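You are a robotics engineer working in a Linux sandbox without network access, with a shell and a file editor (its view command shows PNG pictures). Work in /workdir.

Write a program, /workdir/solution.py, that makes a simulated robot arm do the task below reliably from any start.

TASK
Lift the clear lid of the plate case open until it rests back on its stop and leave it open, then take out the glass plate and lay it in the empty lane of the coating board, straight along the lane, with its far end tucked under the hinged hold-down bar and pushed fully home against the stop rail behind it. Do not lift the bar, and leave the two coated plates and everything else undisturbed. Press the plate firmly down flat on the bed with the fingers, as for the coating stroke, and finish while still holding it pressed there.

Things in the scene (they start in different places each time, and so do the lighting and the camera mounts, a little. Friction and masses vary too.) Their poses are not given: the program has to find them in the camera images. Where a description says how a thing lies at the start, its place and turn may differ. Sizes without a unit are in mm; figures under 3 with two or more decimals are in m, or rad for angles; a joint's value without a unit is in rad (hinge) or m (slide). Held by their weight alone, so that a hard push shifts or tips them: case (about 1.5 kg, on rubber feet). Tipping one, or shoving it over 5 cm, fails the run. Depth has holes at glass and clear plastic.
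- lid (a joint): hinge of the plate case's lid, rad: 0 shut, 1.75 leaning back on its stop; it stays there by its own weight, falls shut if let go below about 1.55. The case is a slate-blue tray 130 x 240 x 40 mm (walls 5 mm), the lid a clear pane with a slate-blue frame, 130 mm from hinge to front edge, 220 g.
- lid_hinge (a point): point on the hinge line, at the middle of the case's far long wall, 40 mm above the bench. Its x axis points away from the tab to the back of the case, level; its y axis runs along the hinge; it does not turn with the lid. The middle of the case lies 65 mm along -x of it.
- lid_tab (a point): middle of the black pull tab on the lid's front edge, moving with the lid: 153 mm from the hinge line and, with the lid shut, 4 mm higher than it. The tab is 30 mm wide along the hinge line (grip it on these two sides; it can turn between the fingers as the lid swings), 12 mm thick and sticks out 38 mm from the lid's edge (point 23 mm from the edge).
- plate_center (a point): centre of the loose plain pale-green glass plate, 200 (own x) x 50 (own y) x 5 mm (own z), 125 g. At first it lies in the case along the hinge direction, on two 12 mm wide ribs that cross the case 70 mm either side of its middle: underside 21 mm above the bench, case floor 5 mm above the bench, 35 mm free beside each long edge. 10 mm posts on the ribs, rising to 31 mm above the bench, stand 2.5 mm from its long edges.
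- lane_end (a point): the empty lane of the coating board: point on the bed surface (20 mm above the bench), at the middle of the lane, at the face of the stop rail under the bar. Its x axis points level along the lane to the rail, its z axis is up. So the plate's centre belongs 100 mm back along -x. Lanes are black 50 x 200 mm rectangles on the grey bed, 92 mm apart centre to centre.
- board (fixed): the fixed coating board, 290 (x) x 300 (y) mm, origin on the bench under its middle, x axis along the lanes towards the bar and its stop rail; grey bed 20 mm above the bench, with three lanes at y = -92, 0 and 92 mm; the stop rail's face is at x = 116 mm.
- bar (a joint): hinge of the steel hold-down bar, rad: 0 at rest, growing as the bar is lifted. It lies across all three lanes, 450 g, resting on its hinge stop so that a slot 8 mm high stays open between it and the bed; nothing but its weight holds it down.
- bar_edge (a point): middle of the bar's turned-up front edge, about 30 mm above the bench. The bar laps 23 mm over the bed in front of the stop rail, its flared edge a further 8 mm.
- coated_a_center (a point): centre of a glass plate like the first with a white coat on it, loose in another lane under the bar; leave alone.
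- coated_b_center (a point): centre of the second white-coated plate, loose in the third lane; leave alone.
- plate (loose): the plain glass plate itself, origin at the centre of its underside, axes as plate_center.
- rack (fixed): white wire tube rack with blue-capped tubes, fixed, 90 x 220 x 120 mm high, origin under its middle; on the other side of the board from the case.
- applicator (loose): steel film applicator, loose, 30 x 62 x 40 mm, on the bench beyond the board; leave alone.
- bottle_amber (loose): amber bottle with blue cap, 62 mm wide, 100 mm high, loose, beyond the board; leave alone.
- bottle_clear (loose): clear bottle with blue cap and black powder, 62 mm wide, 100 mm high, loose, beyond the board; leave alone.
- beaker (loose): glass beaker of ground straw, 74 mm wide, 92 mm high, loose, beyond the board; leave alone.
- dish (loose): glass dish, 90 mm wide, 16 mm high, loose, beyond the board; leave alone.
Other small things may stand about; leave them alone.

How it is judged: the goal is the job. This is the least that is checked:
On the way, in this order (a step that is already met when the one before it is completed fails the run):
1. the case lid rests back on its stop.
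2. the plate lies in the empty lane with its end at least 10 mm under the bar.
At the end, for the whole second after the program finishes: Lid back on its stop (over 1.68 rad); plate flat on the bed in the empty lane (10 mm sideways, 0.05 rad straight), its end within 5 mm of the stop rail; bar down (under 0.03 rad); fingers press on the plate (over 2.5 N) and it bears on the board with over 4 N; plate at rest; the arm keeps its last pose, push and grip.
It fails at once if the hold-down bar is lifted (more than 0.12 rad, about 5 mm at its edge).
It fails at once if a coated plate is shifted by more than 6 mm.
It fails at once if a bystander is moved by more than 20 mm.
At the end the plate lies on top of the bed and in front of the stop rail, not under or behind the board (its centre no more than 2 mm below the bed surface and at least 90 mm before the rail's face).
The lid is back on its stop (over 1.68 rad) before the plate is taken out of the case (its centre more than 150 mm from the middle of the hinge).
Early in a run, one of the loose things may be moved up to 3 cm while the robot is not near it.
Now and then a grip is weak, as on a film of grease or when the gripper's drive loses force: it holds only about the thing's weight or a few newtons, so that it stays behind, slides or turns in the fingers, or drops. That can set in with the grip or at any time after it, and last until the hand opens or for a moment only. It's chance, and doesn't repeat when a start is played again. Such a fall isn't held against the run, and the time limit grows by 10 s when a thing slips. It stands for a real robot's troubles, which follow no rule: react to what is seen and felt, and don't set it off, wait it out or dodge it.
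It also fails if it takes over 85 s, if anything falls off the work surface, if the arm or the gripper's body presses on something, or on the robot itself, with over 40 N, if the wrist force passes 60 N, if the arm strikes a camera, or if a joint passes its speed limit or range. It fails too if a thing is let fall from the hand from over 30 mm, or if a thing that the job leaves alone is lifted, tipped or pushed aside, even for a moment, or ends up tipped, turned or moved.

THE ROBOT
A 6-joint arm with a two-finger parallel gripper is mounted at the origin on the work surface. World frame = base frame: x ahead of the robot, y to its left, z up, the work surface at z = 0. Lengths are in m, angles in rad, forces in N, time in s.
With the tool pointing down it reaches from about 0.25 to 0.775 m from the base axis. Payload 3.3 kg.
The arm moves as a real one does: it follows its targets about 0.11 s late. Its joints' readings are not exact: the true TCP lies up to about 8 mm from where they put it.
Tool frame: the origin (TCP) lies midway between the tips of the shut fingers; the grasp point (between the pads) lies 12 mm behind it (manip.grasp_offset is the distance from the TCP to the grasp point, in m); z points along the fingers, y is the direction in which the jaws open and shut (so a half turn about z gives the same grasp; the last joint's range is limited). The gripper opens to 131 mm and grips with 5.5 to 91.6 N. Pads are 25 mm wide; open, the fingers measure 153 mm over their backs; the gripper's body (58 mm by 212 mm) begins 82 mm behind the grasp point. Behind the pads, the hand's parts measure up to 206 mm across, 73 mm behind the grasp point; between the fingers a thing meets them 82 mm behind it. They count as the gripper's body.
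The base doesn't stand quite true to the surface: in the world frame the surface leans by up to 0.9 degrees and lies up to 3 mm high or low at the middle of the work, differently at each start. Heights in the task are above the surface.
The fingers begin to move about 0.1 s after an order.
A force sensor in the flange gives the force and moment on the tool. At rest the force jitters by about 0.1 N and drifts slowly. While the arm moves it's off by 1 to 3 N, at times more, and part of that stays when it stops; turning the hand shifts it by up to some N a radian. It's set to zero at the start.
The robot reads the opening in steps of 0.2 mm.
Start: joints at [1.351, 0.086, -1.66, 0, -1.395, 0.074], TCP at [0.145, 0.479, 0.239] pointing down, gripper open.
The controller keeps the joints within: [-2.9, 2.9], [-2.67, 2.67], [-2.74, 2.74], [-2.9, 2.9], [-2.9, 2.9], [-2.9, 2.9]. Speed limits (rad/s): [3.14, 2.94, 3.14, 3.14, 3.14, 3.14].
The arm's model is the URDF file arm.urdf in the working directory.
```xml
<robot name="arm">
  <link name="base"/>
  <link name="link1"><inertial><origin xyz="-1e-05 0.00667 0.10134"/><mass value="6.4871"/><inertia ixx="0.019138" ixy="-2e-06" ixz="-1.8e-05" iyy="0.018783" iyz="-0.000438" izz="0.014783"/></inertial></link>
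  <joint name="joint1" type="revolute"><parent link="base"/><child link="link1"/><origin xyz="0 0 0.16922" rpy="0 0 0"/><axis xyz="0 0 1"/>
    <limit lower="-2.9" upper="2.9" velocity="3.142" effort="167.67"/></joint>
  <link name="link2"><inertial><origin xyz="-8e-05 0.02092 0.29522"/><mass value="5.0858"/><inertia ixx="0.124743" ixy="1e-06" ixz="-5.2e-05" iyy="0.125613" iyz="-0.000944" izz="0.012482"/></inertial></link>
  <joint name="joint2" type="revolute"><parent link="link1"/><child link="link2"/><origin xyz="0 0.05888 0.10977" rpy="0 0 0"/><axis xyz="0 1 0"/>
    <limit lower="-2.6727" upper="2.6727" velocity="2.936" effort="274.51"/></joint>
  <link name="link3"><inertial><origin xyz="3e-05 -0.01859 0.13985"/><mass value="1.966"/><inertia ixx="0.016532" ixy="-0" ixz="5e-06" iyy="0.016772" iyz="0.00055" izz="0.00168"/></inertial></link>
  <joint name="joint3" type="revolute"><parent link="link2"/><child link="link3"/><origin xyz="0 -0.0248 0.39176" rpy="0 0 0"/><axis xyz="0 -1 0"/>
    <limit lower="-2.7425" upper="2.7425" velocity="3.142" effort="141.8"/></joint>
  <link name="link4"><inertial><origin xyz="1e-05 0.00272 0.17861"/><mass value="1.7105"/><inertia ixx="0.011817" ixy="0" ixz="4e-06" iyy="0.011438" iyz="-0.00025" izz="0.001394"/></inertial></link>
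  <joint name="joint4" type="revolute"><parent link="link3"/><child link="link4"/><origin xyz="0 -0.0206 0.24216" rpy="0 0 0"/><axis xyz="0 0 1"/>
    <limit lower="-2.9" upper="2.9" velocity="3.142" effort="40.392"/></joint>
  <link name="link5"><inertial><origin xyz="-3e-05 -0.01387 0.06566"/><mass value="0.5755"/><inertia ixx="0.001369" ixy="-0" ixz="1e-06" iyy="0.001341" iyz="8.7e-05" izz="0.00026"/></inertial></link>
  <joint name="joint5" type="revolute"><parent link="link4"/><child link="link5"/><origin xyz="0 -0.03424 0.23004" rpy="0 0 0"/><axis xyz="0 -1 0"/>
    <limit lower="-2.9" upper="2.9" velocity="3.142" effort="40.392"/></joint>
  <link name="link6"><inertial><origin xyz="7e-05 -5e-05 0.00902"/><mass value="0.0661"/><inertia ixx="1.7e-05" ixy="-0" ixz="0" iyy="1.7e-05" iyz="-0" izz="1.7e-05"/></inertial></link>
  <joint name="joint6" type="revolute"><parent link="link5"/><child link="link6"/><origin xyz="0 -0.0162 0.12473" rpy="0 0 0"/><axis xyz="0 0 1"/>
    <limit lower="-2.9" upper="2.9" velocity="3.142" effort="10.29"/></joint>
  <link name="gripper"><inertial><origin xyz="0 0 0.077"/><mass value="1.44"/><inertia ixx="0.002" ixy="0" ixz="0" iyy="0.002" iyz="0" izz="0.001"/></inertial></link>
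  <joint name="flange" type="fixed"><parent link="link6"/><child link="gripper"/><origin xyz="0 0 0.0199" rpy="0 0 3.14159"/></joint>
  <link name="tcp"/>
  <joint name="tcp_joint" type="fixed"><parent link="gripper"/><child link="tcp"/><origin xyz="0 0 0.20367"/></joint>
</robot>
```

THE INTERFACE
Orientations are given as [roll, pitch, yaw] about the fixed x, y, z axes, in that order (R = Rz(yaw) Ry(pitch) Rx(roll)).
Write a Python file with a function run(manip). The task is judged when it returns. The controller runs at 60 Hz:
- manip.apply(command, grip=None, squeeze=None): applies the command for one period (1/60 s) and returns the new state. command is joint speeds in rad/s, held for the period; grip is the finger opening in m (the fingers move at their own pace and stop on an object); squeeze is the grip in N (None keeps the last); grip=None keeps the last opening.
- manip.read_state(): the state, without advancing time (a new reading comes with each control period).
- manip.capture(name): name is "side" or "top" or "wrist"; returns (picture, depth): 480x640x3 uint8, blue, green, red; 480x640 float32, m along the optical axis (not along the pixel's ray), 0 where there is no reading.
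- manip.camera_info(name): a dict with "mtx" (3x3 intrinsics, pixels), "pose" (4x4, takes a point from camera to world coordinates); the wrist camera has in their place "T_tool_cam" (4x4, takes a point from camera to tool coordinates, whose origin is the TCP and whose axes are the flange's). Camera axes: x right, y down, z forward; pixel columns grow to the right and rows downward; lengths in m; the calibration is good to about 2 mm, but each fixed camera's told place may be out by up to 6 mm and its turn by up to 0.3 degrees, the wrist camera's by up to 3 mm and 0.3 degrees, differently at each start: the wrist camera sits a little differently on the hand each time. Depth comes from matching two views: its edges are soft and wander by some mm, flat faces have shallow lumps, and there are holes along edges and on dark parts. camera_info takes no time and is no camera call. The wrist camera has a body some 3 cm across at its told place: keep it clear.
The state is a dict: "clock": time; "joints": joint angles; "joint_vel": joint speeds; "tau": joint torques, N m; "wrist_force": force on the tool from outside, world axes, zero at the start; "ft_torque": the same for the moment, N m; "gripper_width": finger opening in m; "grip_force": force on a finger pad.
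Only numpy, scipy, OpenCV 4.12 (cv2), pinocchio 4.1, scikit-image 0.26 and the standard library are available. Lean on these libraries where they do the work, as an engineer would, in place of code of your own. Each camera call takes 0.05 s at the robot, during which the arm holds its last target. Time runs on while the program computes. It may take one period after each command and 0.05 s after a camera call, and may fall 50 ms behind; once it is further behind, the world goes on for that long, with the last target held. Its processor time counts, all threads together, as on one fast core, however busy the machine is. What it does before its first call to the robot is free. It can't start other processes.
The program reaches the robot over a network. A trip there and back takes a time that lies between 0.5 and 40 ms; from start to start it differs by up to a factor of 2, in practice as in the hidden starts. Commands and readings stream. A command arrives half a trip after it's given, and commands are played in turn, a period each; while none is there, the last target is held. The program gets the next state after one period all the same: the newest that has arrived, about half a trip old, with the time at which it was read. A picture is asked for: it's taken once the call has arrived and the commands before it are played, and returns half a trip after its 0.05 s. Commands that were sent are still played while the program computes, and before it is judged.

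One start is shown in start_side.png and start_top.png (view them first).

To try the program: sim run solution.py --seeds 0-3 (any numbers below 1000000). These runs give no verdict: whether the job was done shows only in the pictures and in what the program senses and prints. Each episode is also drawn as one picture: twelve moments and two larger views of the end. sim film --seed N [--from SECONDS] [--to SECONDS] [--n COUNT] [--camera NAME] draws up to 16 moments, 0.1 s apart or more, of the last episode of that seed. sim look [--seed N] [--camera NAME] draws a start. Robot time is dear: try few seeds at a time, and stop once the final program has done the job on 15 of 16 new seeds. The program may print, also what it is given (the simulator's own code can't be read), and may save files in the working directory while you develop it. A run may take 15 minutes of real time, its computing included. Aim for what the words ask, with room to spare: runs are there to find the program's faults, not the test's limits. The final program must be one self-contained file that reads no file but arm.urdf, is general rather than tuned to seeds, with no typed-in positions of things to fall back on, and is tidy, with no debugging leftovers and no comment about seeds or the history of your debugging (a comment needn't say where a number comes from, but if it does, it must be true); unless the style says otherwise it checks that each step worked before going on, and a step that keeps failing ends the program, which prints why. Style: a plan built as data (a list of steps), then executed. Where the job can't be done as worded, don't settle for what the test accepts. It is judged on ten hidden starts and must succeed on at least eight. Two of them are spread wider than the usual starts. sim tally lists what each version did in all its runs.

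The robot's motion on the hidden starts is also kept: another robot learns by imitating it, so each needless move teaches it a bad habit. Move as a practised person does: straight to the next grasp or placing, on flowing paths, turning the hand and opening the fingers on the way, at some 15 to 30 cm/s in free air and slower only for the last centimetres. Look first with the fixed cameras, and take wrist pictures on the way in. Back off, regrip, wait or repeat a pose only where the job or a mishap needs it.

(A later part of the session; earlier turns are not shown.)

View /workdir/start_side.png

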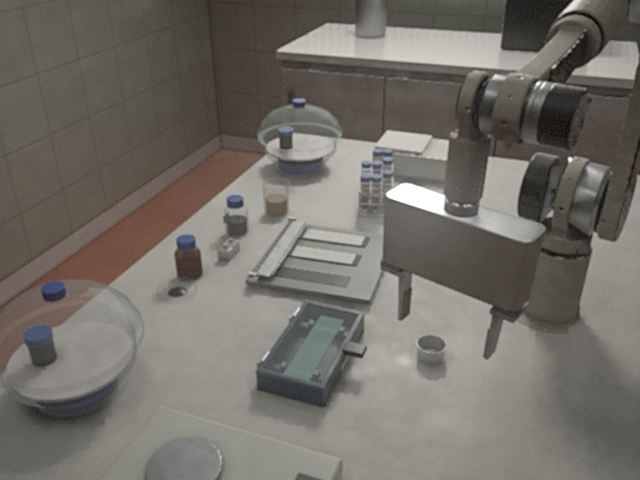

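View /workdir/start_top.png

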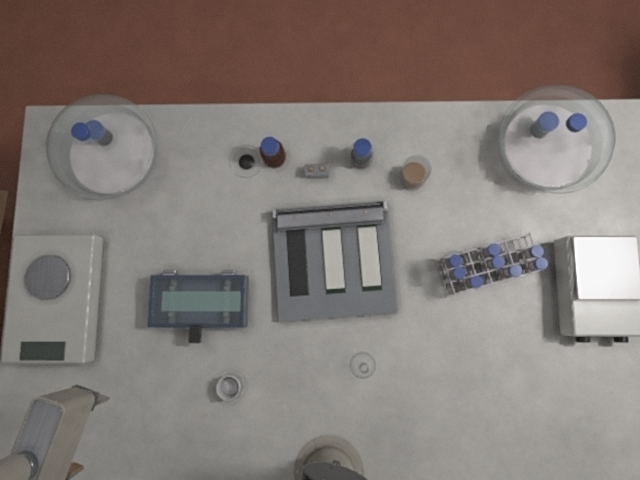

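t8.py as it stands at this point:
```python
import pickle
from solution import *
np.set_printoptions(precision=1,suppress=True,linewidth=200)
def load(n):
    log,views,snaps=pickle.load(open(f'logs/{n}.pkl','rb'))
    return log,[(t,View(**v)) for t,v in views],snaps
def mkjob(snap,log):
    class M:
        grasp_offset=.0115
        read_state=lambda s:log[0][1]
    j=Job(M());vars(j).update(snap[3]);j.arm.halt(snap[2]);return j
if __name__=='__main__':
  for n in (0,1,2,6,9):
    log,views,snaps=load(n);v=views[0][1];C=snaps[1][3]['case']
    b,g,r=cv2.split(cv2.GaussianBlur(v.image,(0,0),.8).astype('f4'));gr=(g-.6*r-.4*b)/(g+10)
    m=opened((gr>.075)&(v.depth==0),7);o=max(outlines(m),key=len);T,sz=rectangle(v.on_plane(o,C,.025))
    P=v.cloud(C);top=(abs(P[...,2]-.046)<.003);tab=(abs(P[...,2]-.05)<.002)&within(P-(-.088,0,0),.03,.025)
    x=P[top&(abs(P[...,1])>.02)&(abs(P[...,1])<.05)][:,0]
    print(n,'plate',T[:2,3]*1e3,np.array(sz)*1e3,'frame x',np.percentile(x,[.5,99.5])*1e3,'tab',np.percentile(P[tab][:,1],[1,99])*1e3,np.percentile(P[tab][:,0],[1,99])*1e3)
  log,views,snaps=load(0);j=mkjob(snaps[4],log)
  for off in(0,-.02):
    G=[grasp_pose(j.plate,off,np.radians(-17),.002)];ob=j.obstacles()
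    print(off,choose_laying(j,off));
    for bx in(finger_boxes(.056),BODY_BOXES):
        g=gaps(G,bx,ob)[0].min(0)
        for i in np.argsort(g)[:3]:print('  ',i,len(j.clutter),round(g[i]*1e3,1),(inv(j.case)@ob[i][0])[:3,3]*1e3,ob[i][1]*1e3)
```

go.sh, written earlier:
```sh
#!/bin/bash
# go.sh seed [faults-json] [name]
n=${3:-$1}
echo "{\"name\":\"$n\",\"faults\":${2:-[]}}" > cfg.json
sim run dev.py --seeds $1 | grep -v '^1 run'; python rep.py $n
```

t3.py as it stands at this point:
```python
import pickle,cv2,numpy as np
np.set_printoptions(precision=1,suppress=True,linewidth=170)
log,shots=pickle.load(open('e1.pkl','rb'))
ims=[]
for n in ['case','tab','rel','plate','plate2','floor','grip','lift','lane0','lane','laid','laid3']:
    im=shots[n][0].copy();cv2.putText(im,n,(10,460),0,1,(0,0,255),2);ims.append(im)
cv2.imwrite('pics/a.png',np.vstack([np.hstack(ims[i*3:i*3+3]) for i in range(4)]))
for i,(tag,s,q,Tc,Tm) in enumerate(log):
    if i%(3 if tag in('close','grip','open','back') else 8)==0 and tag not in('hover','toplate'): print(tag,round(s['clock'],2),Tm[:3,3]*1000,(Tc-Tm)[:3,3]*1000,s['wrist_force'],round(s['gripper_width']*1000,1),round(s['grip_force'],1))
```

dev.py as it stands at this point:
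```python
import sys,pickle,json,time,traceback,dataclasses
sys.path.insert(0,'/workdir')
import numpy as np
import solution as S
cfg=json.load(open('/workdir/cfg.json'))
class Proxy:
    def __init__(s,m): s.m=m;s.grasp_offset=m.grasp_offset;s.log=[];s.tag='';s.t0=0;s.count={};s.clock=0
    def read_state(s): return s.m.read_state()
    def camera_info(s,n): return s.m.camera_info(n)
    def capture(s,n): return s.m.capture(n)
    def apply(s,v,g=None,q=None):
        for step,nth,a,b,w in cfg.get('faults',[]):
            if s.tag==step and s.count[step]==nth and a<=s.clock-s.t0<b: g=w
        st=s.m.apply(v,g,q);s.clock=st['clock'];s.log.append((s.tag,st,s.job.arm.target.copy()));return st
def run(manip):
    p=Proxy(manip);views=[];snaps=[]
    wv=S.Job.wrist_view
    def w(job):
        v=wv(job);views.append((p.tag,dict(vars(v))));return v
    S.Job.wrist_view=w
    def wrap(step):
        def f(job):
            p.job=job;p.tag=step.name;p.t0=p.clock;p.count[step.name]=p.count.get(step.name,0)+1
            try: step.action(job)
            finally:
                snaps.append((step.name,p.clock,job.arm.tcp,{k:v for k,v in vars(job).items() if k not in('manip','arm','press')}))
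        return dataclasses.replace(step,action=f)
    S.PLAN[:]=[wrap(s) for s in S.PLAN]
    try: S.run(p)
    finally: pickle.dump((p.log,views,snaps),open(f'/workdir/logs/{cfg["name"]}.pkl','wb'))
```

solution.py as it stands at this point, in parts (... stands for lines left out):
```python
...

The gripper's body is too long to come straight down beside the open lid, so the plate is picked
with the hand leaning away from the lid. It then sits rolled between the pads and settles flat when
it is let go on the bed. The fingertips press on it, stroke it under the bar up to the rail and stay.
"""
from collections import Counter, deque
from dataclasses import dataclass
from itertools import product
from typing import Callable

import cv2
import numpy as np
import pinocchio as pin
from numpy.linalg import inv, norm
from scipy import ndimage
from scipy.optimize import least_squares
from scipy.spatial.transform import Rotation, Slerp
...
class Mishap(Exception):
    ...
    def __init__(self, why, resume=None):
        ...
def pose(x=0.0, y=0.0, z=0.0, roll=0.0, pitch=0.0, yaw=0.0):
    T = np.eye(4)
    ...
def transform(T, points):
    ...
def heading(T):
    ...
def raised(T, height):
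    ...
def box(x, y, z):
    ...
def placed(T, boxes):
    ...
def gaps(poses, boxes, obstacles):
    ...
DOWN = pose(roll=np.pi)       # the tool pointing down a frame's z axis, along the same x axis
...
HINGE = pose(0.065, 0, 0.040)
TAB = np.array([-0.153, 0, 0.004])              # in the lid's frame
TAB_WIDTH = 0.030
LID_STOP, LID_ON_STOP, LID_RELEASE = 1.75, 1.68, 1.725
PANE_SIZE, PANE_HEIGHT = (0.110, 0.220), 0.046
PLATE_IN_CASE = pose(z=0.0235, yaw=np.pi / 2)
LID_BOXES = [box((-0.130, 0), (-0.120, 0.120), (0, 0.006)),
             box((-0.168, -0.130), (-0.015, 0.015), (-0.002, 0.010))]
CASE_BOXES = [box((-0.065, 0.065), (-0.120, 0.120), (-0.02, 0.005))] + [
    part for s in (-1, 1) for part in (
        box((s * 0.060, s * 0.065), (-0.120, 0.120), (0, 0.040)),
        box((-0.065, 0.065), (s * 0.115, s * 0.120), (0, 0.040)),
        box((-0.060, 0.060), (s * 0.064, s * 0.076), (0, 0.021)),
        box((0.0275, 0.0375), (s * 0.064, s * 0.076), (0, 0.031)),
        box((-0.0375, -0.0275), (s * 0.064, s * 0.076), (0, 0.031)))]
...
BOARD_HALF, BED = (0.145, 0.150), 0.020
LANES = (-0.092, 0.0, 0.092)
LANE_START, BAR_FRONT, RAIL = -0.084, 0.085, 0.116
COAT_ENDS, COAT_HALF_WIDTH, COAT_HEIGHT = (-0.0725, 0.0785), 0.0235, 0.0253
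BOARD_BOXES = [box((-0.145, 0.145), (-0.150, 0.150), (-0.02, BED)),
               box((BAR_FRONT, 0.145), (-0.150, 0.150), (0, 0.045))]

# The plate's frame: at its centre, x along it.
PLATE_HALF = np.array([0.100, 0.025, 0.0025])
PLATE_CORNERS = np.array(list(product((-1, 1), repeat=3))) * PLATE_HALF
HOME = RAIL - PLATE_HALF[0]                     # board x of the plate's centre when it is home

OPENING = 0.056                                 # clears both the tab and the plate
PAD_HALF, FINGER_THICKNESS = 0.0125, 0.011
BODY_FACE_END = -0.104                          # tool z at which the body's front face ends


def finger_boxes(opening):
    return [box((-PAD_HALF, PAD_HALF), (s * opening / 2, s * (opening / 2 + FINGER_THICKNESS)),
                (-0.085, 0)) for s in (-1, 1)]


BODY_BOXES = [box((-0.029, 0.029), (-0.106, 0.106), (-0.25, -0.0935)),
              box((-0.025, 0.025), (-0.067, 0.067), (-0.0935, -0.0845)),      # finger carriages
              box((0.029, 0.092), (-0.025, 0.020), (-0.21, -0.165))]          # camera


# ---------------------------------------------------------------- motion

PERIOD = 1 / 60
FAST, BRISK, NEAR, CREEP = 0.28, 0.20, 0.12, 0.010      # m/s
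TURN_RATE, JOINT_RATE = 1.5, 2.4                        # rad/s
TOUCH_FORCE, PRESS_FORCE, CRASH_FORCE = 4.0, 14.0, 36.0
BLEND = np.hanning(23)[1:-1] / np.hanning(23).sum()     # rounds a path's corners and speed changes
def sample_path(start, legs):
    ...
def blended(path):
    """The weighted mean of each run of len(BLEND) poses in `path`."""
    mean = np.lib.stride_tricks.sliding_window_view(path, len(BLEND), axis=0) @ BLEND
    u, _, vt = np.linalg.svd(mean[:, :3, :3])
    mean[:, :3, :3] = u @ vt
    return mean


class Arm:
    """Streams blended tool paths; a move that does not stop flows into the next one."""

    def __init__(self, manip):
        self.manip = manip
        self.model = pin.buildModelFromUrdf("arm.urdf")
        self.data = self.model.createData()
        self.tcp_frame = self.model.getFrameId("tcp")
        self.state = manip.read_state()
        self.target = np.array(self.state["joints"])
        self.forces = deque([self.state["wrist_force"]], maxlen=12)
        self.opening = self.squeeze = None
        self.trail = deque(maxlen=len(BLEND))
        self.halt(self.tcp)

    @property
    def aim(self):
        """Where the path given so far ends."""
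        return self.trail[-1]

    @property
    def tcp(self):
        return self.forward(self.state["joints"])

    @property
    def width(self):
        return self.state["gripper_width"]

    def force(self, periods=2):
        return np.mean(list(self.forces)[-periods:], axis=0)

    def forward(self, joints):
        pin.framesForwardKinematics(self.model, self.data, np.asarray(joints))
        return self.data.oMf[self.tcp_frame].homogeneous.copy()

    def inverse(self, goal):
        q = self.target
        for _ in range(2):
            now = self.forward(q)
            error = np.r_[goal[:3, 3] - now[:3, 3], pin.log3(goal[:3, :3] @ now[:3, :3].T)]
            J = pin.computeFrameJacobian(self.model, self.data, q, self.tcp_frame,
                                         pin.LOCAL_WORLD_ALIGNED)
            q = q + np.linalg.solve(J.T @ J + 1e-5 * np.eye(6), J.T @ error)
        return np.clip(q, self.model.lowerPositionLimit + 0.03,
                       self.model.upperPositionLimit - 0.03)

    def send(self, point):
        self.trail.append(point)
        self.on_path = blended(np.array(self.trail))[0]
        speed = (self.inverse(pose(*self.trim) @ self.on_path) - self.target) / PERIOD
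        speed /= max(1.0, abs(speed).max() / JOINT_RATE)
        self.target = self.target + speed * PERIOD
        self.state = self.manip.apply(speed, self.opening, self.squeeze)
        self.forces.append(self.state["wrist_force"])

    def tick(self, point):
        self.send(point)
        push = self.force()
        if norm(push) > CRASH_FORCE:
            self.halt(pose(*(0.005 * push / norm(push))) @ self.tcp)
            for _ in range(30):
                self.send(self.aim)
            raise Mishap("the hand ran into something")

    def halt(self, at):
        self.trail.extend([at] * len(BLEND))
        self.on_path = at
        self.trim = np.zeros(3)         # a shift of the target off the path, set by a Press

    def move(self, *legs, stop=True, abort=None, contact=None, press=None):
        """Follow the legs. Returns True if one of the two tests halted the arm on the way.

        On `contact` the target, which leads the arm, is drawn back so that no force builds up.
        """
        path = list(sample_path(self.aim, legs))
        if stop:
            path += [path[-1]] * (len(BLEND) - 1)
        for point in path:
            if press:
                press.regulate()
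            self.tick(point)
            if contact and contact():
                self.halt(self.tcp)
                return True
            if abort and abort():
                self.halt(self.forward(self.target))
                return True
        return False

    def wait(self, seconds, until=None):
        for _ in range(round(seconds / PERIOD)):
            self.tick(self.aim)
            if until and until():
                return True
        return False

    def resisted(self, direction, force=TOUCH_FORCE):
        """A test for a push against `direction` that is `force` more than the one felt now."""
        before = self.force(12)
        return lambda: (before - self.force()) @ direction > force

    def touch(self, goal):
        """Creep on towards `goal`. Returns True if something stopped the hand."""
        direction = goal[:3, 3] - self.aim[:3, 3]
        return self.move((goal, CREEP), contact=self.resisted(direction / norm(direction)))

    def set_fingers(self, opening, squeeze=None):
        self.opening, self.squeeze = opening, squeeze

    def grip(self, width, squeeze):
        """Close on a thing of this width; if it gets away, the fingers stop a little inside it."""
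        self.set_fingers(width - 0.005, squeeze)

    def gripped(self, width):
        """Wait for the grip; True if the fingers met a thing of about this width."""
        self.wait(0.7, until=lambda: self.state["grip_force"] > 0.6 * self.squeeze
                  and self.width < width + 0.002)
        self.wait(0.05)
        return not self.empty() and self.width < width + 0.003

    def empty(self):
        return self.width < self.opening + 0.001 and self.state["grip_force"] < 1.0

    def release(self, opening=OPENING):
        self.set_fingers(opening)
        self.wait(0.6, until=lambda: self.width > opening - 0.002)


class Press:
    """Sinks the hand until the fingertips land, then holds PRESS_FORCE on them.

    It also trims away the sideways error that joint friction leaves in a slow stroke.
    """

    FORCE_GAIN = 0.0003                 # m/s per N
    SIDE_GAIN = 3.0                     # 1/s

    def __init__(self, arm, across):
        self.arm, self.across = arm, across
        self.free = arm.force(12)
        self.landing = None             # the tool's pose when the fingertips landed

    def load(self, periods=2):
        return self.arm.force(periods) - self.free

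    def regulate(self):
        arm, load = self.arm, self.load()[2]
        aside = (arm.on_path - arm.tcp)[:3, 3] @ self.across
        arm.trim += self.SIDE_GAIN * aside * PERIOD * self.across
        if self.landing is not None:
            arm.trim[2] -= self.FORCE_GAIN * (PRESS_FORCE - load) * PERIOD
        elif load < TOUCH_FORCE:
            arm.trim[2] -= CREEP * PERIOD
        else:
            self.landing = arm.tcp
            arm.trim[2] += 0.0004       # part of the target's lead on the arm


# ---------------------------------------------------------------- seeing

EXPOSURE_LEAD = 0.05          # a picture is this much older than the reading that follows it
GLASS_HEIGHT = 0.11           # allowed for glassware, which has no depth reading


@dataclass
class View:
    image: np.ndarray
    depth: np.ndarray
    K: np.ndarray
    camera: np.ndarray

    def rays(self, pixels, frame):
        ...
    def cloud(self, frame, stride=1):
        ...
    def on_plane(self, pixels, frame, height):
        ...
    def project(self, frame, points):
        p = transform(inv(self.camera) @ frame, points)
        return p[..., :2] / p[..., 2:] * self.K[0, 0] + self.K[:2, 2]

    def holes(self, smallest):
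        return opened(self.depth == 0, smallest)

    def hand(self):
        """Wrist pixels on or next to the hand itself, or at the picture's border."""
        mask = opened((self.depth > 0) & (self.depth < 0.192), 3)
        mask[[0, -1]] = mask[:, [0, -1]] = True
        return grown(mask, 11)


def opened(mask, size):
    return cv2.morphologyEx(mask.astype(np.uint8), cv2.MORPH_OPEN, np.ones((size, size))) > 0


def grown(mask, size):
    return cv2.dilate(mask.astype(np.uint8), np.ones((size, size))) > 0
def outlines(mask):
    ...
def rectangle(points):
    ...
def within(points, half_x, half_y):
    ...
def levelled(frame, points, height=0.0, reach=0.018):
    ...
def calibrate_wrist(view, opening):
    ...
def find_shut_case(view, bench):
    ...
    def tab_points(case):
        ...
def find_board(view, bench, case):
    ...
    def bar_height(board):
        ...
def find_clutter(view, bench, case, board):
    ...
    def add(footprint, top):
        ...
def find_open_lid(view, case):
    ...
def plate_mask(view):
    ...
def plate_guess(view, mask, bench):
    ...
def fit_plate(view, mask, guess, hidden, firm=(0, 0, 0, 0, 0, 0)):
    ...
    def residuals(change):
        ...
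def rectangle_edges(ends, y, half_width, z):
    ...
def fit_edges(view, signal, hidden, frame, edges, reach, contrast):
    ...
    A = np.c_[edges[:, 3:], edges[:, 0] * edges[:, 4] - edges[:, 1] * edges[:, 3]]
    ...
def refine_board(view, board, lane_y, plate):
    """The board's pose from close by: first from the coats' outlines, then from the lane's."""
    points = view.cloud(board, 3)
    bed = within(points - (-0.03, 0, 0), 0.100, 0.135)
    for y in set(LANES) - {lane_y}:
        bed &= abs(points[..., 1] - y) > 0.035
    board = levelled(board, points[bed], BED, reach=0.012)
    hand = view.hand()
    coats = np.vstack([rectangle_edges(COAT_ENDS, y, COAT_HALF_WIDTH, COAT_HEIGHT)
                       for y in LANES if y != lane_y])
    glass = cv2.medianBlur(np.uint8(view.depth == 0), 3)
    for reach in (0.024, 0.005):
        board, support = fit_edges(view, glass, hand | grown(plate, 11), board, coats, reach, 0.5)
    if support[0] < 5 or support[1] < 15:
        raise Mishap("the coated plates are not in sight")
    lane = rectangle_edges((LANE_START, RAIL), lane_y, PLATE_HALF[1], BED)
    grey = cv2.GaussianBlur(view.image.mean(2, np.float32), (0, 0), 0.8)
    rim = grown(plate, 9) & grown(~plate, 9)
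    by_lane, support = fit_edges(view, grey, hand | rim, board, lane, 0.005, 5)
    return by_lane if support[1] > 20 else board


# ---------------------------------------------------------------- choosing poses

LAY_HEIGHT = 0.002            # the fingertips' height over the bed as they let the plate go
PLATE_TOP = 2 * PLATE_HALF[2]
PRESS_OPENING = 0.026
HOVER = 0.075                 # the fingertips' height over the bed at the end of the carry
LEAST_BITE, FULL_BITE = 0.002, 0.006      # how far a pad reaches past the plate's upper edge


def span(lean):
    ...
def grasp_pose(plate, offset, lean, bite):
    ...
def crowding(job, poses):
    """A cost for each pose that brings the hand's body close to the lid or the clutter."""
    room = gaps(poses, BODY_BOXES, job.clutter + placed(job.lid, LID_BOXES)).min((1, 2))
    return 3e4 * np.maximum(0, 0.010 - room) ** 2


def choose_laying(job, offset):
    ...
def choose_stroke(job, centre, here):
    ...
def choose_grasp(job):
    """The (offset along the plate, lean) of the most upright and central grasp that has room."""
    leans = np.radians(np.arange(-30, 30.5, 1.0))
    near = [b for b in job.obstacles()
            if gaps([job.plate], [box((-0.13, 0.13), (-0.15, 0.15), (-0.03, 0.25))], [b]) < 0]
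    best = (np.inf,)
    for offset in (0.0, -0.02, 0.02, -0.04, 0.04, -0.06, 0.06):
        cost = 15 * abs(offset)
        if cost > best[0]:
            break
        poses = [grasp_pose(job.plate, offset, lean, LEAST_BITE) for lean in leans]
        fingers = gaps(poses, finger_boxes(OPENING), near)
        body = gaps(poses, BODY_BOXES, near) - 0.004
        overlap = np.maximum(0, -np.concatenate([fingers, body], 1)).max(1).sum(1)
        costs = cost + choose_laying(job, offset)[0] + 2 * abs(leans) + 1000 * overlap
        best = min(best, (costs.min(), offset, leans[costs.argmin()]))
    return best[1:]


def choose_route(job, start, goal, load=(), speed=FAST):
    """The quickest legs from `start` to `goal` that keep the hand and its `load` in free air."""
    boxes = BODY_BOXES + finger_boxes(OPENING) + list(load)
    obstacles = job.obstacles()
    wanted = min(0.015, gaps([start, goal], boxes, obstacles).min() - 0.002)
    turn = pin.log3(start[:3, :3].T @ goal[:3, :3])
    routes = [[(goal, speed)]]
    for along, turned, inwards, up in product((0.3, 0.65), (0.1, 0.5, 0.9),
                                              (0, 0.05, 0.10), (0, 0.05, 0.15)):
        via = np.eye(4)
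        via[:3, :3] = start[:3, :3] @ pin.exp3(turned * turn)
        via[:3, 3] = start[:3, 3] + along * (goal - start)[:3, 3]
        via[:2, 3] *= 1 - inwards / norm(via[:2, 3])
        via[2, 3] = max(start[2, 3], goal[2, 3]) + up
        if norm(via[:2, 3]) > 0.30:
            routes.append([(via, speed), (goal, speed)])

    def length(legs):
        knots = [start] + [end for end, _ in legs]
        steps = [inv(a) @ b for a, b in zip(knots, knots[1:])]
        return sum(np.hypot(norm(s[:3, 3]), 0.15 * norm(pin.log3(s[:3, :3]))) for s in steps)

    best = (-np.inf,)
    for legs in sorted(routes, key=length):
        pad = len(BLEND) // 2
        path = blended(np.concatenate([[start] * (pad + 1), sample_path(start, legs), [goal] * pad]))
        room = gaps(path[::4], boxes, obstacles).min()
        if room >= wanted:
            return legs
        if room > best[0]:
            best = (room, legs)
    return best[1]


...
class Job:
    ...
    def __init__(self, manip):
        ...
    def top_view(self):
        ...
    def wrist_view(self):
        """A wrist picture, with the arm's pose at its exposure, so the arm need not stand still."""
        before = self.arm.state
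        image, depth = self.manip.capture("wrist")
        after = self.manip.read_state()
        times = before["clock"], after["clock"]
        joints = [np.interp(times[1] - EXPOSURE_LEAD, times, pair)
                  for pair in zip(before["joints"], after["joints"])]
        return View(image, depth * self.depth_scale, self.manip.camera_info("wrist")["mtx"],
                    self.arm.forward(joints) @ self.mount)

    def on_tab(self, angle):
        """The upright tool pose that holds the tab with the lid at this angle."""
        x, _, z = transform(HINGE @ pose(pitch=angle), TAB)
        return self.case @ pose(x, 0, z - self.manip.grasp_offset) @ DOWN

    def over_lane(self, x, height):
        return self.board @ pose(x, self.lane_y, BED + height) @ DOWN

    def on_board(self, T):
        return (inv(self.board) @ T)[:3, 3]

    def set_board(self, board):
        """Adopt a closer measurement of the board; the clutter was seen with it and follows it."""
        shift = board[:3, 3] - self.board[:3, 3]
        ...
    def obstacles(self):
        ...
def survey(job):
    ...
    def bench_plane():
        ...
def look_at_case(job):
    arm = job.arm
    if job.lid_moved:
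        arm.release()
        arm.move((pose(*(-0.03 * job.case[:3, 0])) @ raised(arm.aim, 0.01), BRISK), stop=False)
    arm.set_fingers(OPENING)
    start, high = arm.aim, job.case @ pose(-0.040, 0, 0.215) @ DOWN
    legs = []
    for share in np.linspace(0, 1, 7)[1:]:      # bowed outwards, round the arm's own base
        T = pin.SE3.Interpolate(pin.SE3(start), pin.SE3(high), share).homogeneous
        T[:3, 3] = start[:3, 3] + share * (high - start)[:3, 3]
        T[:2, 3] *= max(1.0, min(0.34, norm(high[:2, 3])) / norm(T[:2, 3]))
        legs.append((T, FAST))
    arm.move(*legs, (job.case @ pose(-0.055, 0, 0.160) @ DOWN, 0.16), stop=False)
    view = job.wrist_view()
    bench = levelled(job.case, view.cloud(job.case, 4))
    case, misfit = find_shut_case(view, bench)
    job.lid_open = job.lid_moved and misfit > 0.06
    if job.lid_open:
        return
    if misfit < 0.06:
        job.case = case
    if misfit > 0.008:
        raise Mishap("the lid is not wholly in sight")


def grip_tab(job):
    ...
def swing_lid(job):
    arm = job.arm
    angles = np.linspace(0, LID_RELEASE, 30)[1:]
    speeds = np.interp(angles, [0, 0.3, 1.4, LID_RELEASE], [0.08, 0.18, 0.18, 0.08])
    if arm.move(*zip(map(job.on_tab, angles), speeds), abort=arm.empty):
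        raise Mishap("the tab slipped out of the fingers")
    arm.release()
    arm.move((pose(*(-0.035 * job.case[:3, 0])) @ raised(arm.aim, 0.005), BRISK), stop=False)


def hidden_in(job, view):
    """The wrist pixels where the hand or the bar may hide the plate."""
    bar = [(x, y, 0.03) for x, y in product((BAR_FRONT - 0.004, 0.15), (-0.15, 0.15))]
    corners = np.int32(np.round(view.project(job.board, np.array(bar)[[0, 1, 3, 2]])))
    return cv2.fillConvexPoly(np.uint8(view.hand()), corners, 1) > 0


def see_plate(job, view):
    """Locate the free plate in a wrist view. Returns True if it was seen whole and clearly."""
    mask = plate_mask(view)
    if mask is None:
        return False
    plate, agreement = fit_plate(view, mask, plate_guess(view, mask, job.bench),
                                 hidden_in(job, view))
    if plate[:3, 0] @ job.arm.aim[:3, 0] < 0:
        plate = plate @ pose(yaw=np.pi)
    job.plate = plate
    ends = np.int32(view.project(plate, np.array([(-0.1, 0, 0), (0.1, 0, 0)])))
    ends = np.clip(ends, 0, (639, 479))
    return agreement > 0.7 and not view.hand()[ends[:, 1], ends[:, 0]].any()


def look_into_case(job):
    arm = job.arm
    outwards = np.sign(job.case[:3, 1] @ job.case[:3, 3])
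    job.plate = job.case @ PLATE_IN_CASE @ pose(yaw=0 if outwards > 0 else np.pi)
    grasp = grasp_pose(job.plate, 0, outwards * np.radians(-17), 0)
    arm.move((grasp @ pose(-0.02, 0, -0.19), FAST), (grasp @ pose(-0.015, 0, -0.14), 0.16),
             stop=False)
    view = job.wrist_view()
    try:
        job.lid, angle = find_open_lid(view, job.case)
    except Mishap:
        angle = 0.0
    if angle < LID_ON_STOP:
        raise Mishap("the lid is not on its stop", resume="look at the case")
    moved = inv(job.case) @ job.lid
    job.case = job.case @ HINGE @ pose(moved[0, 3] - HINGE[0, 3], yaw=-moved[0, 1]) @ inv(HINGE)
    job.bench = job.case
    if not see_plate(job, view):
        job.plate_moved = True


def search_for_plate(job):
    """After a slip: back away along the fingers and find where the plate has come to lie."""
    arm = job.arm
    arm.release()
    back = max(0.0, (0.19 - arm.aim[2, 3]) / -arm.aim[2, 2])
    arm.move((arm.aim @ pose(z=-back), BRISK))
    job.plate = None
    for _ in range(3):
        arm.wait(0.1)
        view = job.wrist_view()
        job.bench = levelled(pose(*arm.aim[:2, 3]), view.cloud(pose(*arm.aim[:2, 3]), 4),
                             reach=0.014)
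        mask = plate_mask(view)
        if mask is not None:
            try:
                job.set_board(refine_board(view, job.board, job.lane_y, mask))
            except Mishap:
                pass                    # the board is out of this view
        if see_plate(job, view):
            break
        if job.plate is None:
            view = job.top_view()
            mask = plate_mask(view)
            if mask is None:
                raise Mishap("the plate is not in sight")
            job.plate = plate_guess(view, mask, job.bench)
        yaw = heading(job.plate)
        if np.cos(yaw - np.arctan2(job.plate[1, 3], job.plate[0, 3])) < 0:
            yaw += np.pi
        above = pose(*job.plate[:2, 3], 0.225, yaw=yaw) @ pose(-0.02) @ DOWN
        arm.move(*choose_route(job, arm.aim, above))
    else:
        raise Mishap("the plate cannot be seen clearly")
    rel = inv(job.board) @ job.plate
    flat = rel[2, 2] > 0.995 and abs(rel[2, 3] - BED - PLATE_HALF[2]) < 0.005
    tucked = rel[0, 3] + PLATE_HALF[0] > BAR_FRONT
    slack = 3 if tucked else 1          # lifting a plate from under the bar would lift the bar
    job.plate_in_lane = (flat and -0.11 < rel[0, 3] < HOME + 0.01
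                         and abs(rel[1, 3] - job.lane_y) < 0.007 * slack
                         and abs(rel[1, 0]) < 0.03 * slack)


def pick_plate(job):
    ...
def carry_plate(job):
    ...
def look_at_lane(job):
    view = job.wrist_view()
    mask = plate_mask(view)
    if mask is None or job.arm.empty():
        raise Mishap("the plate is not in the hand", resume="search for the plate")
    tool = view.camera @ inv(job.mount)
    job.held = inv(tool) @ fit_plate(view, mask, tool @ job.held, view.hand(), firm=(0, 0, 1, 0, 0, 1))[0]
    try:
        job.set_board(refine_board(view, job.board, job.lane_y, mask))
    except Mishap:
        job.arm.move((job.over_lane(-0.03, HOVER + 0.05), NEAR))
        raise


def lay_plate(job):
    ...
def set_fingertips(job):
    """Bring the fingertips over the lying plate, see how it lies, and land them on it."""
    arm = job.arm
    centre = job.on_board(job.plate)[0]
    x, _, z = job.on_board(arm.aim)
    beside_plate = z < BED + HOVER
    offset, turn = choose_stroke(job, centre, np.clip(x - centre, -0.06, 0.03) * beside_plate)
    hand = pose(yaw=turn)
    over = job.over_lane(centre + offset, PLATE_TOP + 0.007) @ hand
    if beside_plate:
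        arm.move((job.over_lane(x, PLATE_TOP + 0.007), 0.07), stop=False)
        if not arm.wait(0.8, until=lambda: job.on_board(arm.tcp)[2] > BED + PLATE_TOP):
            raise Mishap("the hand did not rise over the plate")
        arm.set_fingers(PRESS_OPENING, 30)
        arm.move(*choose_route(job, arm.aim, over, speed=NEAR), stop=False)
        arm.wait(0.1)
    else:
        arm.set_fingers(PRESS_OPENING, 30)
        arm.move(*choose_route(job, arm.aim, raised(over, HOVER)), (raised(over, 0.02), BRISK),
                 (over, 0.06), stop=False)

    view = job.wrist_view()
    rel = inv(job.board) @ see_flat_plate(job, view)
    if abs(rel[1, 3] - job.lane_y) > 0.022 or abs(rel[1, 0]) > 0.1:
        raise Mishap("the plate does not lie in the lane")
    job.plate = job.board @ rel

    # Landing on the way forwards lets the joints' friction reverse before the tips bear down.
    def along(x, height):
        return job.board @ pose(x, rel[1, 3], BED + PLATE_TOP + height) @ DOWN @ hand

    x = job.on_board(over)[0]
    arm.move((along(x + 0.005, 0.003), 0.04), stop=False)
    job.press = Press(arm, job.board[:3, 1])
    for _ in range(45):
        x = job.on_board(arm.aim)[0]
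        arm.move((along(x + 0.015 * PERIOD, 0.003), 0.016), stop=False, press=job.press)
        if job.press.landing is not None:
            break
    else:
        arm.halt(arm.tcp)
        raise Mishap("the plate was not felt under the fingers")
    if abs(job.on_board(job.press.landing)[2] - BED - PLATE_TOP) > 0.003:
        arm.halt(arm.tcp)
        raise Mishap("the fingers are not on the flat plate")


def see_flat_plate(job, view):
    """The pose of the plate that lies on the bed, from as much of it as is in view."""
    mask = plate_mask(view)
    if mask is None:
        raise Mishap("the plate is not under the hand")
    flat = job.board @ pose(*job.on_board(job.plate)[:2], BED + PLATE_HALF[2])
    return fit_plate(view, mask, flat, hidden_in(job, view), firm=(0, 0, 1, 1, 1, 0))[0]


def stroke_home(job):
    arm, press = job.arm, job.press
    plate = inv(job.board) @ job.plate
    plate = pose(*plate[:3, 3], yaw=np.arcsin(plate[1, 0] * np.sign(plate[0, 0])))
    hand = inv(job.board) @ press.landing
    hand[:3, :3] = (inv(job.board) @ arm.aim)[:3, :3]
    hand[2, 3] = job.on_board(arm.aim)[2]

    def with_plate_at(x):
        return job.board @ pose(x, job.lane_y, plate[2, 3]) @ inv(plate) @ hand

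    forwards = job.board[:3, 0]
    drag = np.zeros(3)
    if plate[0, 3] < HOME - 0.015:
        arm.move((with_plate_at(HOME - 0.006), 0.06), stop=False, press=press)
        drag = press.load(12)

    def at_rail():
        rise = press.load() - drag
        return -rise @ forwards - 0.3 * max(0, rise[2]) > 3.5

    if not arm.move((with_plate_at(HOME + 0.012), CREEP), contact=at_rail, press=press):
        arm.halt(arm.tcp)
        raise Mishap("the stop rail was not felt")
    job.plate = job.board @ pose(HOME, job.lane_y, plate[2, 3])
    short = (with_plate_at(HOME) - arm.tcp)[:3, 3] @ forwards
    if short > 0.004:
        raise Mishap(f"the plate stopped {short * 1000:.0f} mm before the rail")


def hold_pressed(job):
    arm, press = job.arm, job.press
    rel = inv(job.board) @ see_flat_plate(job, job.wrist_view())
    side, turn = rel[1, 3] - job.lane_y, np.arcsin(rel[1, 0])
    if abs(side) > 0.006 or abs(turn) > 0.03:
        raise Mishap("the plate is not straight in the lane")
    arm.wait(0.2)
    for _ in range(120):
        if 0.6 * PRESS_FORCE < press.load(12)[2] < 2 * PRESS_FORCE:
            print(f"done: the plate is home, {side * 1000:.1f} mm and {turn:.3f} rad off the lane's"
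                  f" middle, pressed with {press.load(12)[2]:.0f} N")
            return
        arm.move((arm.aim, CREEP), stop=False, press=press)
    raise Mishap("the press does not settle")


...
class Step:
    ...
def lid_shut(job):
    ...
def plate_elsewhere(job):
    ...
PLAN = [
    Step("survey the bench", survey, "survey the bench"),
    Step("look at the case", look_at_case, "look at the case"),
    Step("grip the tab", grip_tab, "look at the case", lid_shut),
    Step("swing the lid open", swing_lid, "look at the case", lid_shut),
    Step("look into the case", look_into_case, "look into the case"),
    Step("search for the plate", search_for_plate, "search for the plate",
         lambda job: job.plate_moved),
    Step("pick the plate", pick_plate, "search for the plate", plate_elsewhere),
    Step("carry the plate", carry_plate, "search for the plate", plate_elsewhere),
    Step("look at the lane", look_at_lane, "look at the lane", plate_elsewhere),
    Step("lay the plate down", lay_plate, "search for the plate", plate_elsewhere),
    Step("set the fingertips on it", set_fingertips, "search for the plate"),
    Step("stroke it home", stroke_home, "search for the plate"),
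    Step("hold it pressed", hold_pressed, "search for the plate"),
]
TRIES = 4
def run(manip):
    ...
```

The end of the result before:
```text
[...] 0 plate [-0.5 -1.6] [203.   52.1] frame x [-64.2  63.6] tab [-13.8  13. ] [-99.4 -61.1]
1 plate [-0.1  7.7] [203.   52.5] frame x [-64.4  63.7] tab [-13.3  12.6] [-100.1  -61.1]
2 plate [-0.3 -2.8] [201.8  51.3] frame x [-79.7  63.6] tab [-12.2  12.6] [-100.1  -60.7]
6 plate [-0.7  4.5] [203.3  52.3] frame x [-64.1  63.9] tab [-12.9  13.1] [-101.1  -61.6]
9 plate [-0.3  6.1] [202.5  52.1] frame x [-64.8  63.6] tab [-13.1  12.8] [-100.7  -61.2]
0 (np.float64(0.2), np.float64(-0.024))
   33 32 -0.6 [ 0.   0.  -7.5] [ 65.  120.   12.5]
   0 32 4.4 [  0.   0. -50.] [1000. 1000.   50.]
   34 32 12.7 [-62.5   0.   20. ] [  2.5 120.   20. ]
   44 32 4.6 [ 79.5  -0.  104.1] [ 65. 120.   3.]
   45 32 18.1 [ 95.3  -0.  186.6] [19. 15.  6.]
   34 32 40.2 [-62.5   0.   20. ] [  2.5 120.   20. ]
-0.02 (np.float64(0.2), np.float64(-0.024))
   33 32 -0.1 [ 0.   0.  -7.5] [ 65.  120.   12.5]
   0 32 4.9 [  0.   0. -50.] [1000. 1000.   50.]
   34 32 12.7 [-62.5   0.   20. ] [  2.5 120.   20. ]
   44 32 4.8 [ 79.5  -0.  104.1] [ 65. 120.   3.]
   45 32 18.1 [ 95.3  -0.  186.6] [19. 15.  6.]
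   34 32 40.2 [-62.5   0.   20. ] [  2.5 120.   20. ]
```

```bash
cd /workdir; python - <<'E'
s=open('solution.py').read()
def rep(a,b):
    global s
    assert s.count(a)==1,(s.count(a),a)
    s=s.replace(a,b)
def block(a,b,new):
    global s
    i=s.index(a);j=s.index(b,i);s=s[:i]+new+s[j:]
rep("BODY_FACE_END = -0.104   ","BODY_FACE_END = -0.1033  ")
rep("PAD_HALF, FINGER_THICKNESS = 0.0125, 0.011","PAD_HALF = 0.0125")
block("def finger_boxes","BODY_BOXES",'''FINGER_BOXES = [box((-PAD_HALF, PAD_HALF), (s * OPENING / 2, s * (OPENING / 2 + thickness)), z)
                for s in (-1, 1) for thickness, z in ((0.011, (-0.085, -0.004)), (0.006, (-0.004, 0)))]
''')
rep("is known to be","") if 0 else None
s=s.replace("finger_boxes(OPENING)","FINGER_BOXES").replace("face ends\n\n\nFINGER","face ends\nFINGER")
rep("    camera: np.ndarray\n","    camera: np.ndarray\n    tool: np.ndarray = None             # the tool's pose, for a wrist view\n")
block("    def hand(self):","def opened",'''    @cached_property
    def hand(self):
        """Wrist pixels on or next to anything nearer than the fingertips, or at the border."""
        near = opened(self.cloud(self.tool, 2)[..., 2] < -0.004, 2)
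        near[[0, -1]] = near[:, [0, -1]] = True
        return grown(near, 7).repeat(2, 0).repeat(2, 1)


''')
s=s.replace("view.hand()","view.hand")
rep("from itertools","from functools import cached_property\nfrom itertools")
rep('''        return View(image, depth * self.depth_scale, self.manip.camera_info("wrist")["mtx"],
                    self.arm.forward(joints) @ self.mount)''','''        tool = self.arm.forward(joints)
        return View(image, depth * self.depth_scale, self.manip.camera_info("wrist")["mtx"],
                    tool @ self.mount, tool)''')
rep('''    tool = view.camera @ inv(job.mount)
    job.held = inv(tool) @ fit_plate(view, mask, tool @ job.held, view.hand, firm=(0, 0, 1, 0, 0, 1))[0]
''','''    plate, _ = fit_plate(view, mask, view.tool @ job.held, view.hand, firm=(0, 0, 1, 0, 0, 1))
    job.held = inv(view.tool) @ plate
''')
rep("LAY_HEIGHT = 0.002 ","LAY_HEIGHT = 0.001 ")
rep('''    if not see_plate(job, view):
        job.plate_moved = True
''','''    mask = plate_mask(view)
    if mask is None:
        job.plate_moved = True
        return
    on_ribs = job.case @ PLATE_IN_CASE @ pose(yaw=0 if outwards > 0 else np.pi)
    job.plate, agreement = fit_plate(view, mask, on_ribs, view.hand, firm=LYING)
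    job.plate_moved = agreement < 0.8
''')
rep("firm=(0, 0, 1, 1, 1, 0))[0]","firm=LYING)[0]")
rep("GLASS_HEIGHT = 0.11           # allowed for glassware, which has no depth reading\n","GLASS_HEIGHT = 0.11           # allowed for glassware, which has no depth reading\nLYING = (0, 0, 1, 1, 1, 0)    # of a plate that lies flat, z, roll and pitch are known\n")
rep('''    arm.release()
    back = max(0.0, (0.19 - arm.aim[2, 3]) / -arm.aim[2, 2])
    arm.move((arm.aim @ pose(z=-back), BRISK))
''','''    if job.held is not None and not arm.empty():
        arm.move((raised(arm.aim, -arm.aim[2, 3]), 0.03), contact=arm.resisted(-job.bench[:3, 2]))
        arm.release()
    job.held = None
    back = max(0.03, (0.19 - arm.aim[2, 3]) / -arm.aim[2, 2])
    start = arm.aim
    arm.move((start @ pose(z=-0.02), NEAR), (start @ pose(z=-0.5 * back - 0.015), BRISK), stop=False)
    arm.set_fingers(OPENING)
    arm.move((start @ pose(z=-back), BRISK))
''')
rep('''    arm.release()
    if struck and''','''    arm.release()
    job.held = None
    if struck and''')
rep('''    tucked = rel[0, 3] + PLATE_HALF[0] > BAR_FRONT
    slack = 3 if tucked else 1          # lifting a plate from under the bar would lift the bar
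    job.plate_in_lane = (flat and -0.11 < rel[0, 3] < HOME + 0.01
                         and abs(rel[1, 3] - job.lane_y) < 0.007 * slack
                         and abs(rel[1, 0]) < 0.03 * slack)
''','''    on_bed = flat and -0.11 < rel[0, 3] < HOME + 0.01 and abs(rel[1, 3]) < BOARD_HALF[1]
    tucked = rel[0, 3] + abs(rel[0, :2]) @ PLATE_HALF[:2] > BAR_FRONT + 0.002
    straight = abs(rel[1, 3] - job.lane_y) < 0.015 and abs(rel[1, 0]) < 0.08
    job.plate_in_lane = on_bed and (straight or tucked)     # a tucked plate would lift the bar
''')
rep('''    if abs(rel[1, 3] - job.lane_y) > 0.022 or abs(rel[1, 0]) > 0.1:''','''    if abs(rel[1, 3] - job.lane_y) > 0.04 or abs(rel[1, 0]) > 0.3:''')
rep('''    over = job.over_lane(centre + offset, PLATE_TOP + 0.007) @ hand
''','''    over = job.over_plate(offset, 0.007) @ hand
''')
rep('''    def on_board(self, T):''','''    def lying_plate(self):
        """The plate's pose on the bed, in the board's frame, with its x towards the bar."""
        rel = inv(self.board) @ self.plate
        return pose(*rel[:2, 3], BED + PLATE_HALF[2], yaw=np.arctan(rel[1, 0] / rel[0, 0]))

    def over_plate(self, offset, height):
        return self.board @ self.lying_plate() @ pose(offset, 0, PLATE_HALF[2] + height) @ DOWN

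    def on_board(self, T):''')
block("    view = job.wrist_view()\n    rel = inv(job.board) @ see_flat","    job.press = Press",'''    job.plate = see_flat_plate(job)
    if abs(job.on_board(job.plate)[1] - job.lane_y) > 0.04:
        raise Mishap("the plate does not lie in the lane")

    # Landing on the way forwards lets the joints' friction reverse before the tips bear down.
    arm.move((job.over_plate(offset + 0.005, 0.003) @ hand, 0.04), stop=False)
''')
block("    for _ in range(45):","    if abs(job.on_board(job.press.landing)",'''    glide = job.over_plate(offset + 0.018, 0.003) @ hand
    if not arm.move((glide, 0.015), stop=False, press=job.press, enough=job.press.landed):
        arm.halt(arm.tcp)
        raise Mishap("the plate was not felt under the fingers")
''')
rep('''def see_flat_plate(job, view):
    """The pose of the plate that lies on the bed, from as much of it as is in view."""
''','''def see_flat_plate(job):
    """The pose of the plate that lies on the bed, from as much of it as the wrist sees."""
    view = job.wrist_view()
''')
rep('''    flat = job.board @ pose(*job.on_board(job.plate)[:2], BED + PLATE_HALF[2])
    return fit_plate(view, mask, flat,''','''    return fit_plate(view, mask, job.board @ job.lying_plate(),''')
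rep("see_flat_plate(job, job.wrist_view())","see_flat_plate(job)")
rep('''    plate = inv(job.board) @ job.plate
    plate = pose(*plate[:3, 3], yaw=np.arcsin(plate[1, 0] * np.sign(plate[0, 0])))
''','''    plate = job.lying_plate()
''')
rep('''    if plate[0, 3] < HOME - 0.015:
        arm.move''','''    if norm((with_plate_at(HOME - 0.006) - arm.aim)[:3, 3]) > 0.010:
        arm.move''')
rep("contact=None, press=None):","contact=None, enough=None, press=None):")
block('        """Follow the legs.',"        path = list(",'''        """Follow the legs. Returns True if one of the tests ended the move early.

        `abort` halts the arm. `contact` also draws back the target, which leads the arm, so that
        no force builds up. `enough` leaves the arm moving, for the next move to take over.
        """
''')
rep('''                self.halt(self.forward(self.target))
                return True
''','''                self.halt(self.forward(self.target))
                return True
            if enough and enough():
                return True
''')
rep('''    def regulate(self):''','''    def landed(self):
        return self.landing is not None

    def regulate(self):''')
rep("        if self.landing is not None:\n            arm.trim","        if self.landed():\n            arm.trim")
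open('solution.py','w').write(s)
E
sed -i 's/dict(vars(v))/{k:x for k,x in vars(v).items() if k!="hand"}/' dev.py
python - <<'E'
from t8 import *
log,views,snaps=load(6);j=mkjob(snaps[10],log);ims=[]
for t,v in views[3:6]:
    v.tool=v.camera@inv(j.mount);m=plate_mask(v);h=hidden_in(j,v)
    P,a=fit_plate(v,m,j.board@j.lying_plate(),h,firm=LYING);print(t,a,j.on_board(P)*1e3)
    im=v.image.copy();im[h,2]=200;im[m,0]=255;ims.append(im)
cv2.imwrite('pics/a.png',np.hstack(ims))
E
./go.sh 6
./go.sh 10 '[["swing the lid open",1,1.0,1.6,0.04],["carry the plate",1,0.5,1.0,0.053]]' f10
```

View /workdir/pics/a.png

```text
set the fingertips on it 0.8072916666666666 [ 16.  -91.1  22.5]
hold it pressed 1.0 [ 16.  -92.4  22.5]
search for the plate 1.0 [  11.3 -104.2   22.5]
seed 6: ran (18.47 s, 0.13 s of it while the program computed)
  peaks (forces smoothed over 0.04 s; joint_speed as a share of its limit): {'wrist_N': 22.62, 'joint_speed': 0.43}
  printed:
    done: the plate is home, -0.2 mm and -0.003 rad off the lane's middle, pressed with 18 N
seed 6 drawn, picture: /workdir/pics/film_40_6.png
  survey the bench           0.0 maxF  0.0 w 0.0 gf 0 scale 0.9996 lane -0.092
  look at the case           1.8 maxF  5.3 w 55.9 gf 0 case d [-1.2  8.4  2.   0.5  0.3  1.1]
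  grip the tab               3.3 maxF  9.4 w 30.1 gf 7 
  swing the lid open         5.8 maxF  9.4 w 55.9 gf 0 
  look into the case         7.2 maxF  4.5 w 55.9 gf 0 case d [-3.3 -0.1] lid -0.2 plate [-0.2  6.8 23.5 -0.   0.  90.2]
  pick the plate             9.4 maxF 15.6 w 48.4 gf 15 tcp [ 2.9  7.1 15.6] held [-0.2  0.5  8.3 16.   0.   0. ] legs 4
  carry the plate           12.3 maxF  7.1 w 48.4 gf 15 
  look at the lane          12.3 maxF  0.0 w 0.0 gf 0 board d [-3.4 10.8  2.6  0.5  0.2 -0.3] held [-0.8  0.4  8.3 16.3  0.1  0. ]
  lay the plate down        13.6 maxF  5.7 w 54.3 gf 0 tcp [-68.6  -0.1   1.9   0. ] plate [-70.   0.   0.] F [ 2.1 -3.9  0.1]
  set the fingertips on it  15.1 maxF 14.3 w 26.0 gf 6 tcp [-92.   -0.2   4.6 -28.5] plate [-69.5   0.8   0.1] F [-1.  -4.9 13.4]
  stroke it home            16.9 maxF 21.4 w 26.0 gf 9 tcp [-22.3  -0.9   4.7 -29. ] plate [0. 0. 0.] F [-7.4 -6.5 19. ] late 0.2
  hold it pressed           17.2 maxF 24.0 w 26.0 gf 9 tcp [-22.2  -1.    4.7 -29. ] plate [0. 0. 0.] F [-8.3 -2.4 17.4]
seed 10: ran (28.98 s, 0.2 s of it while the program computed)
  peaks (forces smoothed over 0.04 s; joint_speed as a share of its limit): {'wrist_N': 21.04, 'joint_speed': 0.48}
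  printed:
    5.0 s, swing the lid open: the tab slipped out of the fingers
    15.3 s, carry the plate: the plate slipped out of the fingers
    done: the plate is home, -0.4 mm and -0.001 rad off the lane's middle, pressed with 17 N
seed 10 drawn, picture: /workdir/pics/film_41_10.png
  survey the bench           0.0 maxF  0.0 w 0.0 gf 0 scale 0.9968 lane 0.092
  look at the case           1.6 maxF  4.5 w 55.9 gf 0 case d [-1.   4.4 -0.3  0.  -0.   1.3]
  grip the tab               3.1 maxF  9.0 w 30.1 gf 7 
  swing the lid open         5.0 maxF  8.4 w 25.9 gf 0 
  look at the case           6.2 maxF  4.3 w 55.9 gf 0 case d [-1.8  1.6 -0.1  0.   0.   0. ]
  grip the tab               7.7 maxF  8.7 w 30.1 gf 7 
  swing the lid open        10.3 maxF  8.0 w 55.9 gf 0 
  look into the case        11.6 maxF  4.8 w 55.9 gf 0 case d [-4.1  0. ] lid 0.3 plate [ 0.2  0.6 23.5  0.   0.  90.3]
  pick the plate            14.0 maxF  8.1 w 48.4 gf 15 tcp [ 3.2  0.9 14.2] held [-0.4  0.3  9.7 16.   0.   0. ] legs 5
  carry the plate           15.3 maxF  4.3 w 45.2 gf 0 
  search for the plate      17.1 maxF  2.6 w 55.9 gf 0 plate in case [-1.3 -0.  22.4 -1.   0.  89.9] board [-88.4 320.5  22.4  -1.2  -0.2  80. ] False
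  pick the plate            19.7 maxF 11.1 w 48.6 gf 15 tcp [ 2.   0.4 13.9] held [-0.3  0.3  9.1 14.   0.   0. ] legs 5
  carry the plate           22.0 maxF  7.3 w 48.6 gf 15 
  look at the lane          22.0 maxF  0.0 w 0.0 gf 0 board d [ 1.1 -0.4  0.8  0.3 -0.3 -0.2] held [-1.5  0.3  9.2 15.2  1.   0.2]
  lay the plate down        23.2 maxF  3.6 w 54.3 gf 0 tcp [-107.9    0.2    1.9   -0. ] plate [-110.   -0.    0.] F [1.6 1.4 0.1]
  set the fingertips on it  25.1 maxF 15.0 w 26.0 gf 8 tcp [-100.4    2.1    4.5   57.9] plate [-110.2    1.3    0.5] F [-4.   1.5 14.4]
  stroke it home            27.4 maxF 18.7 w 26.0 gf 8 tcp [ 9.   0.7  4.7 57.4] plate [ 0. -0.  0.] F [-8.1  2.6 16.7] late -0.8
  hold it pressed           27.7 maxF 22.2 w 26.0 gf 8 tcp [ 9.   0.7  4.7 57.4] plate [ 0. -0.  0.] F [-10.3   0.8  16.7]
```

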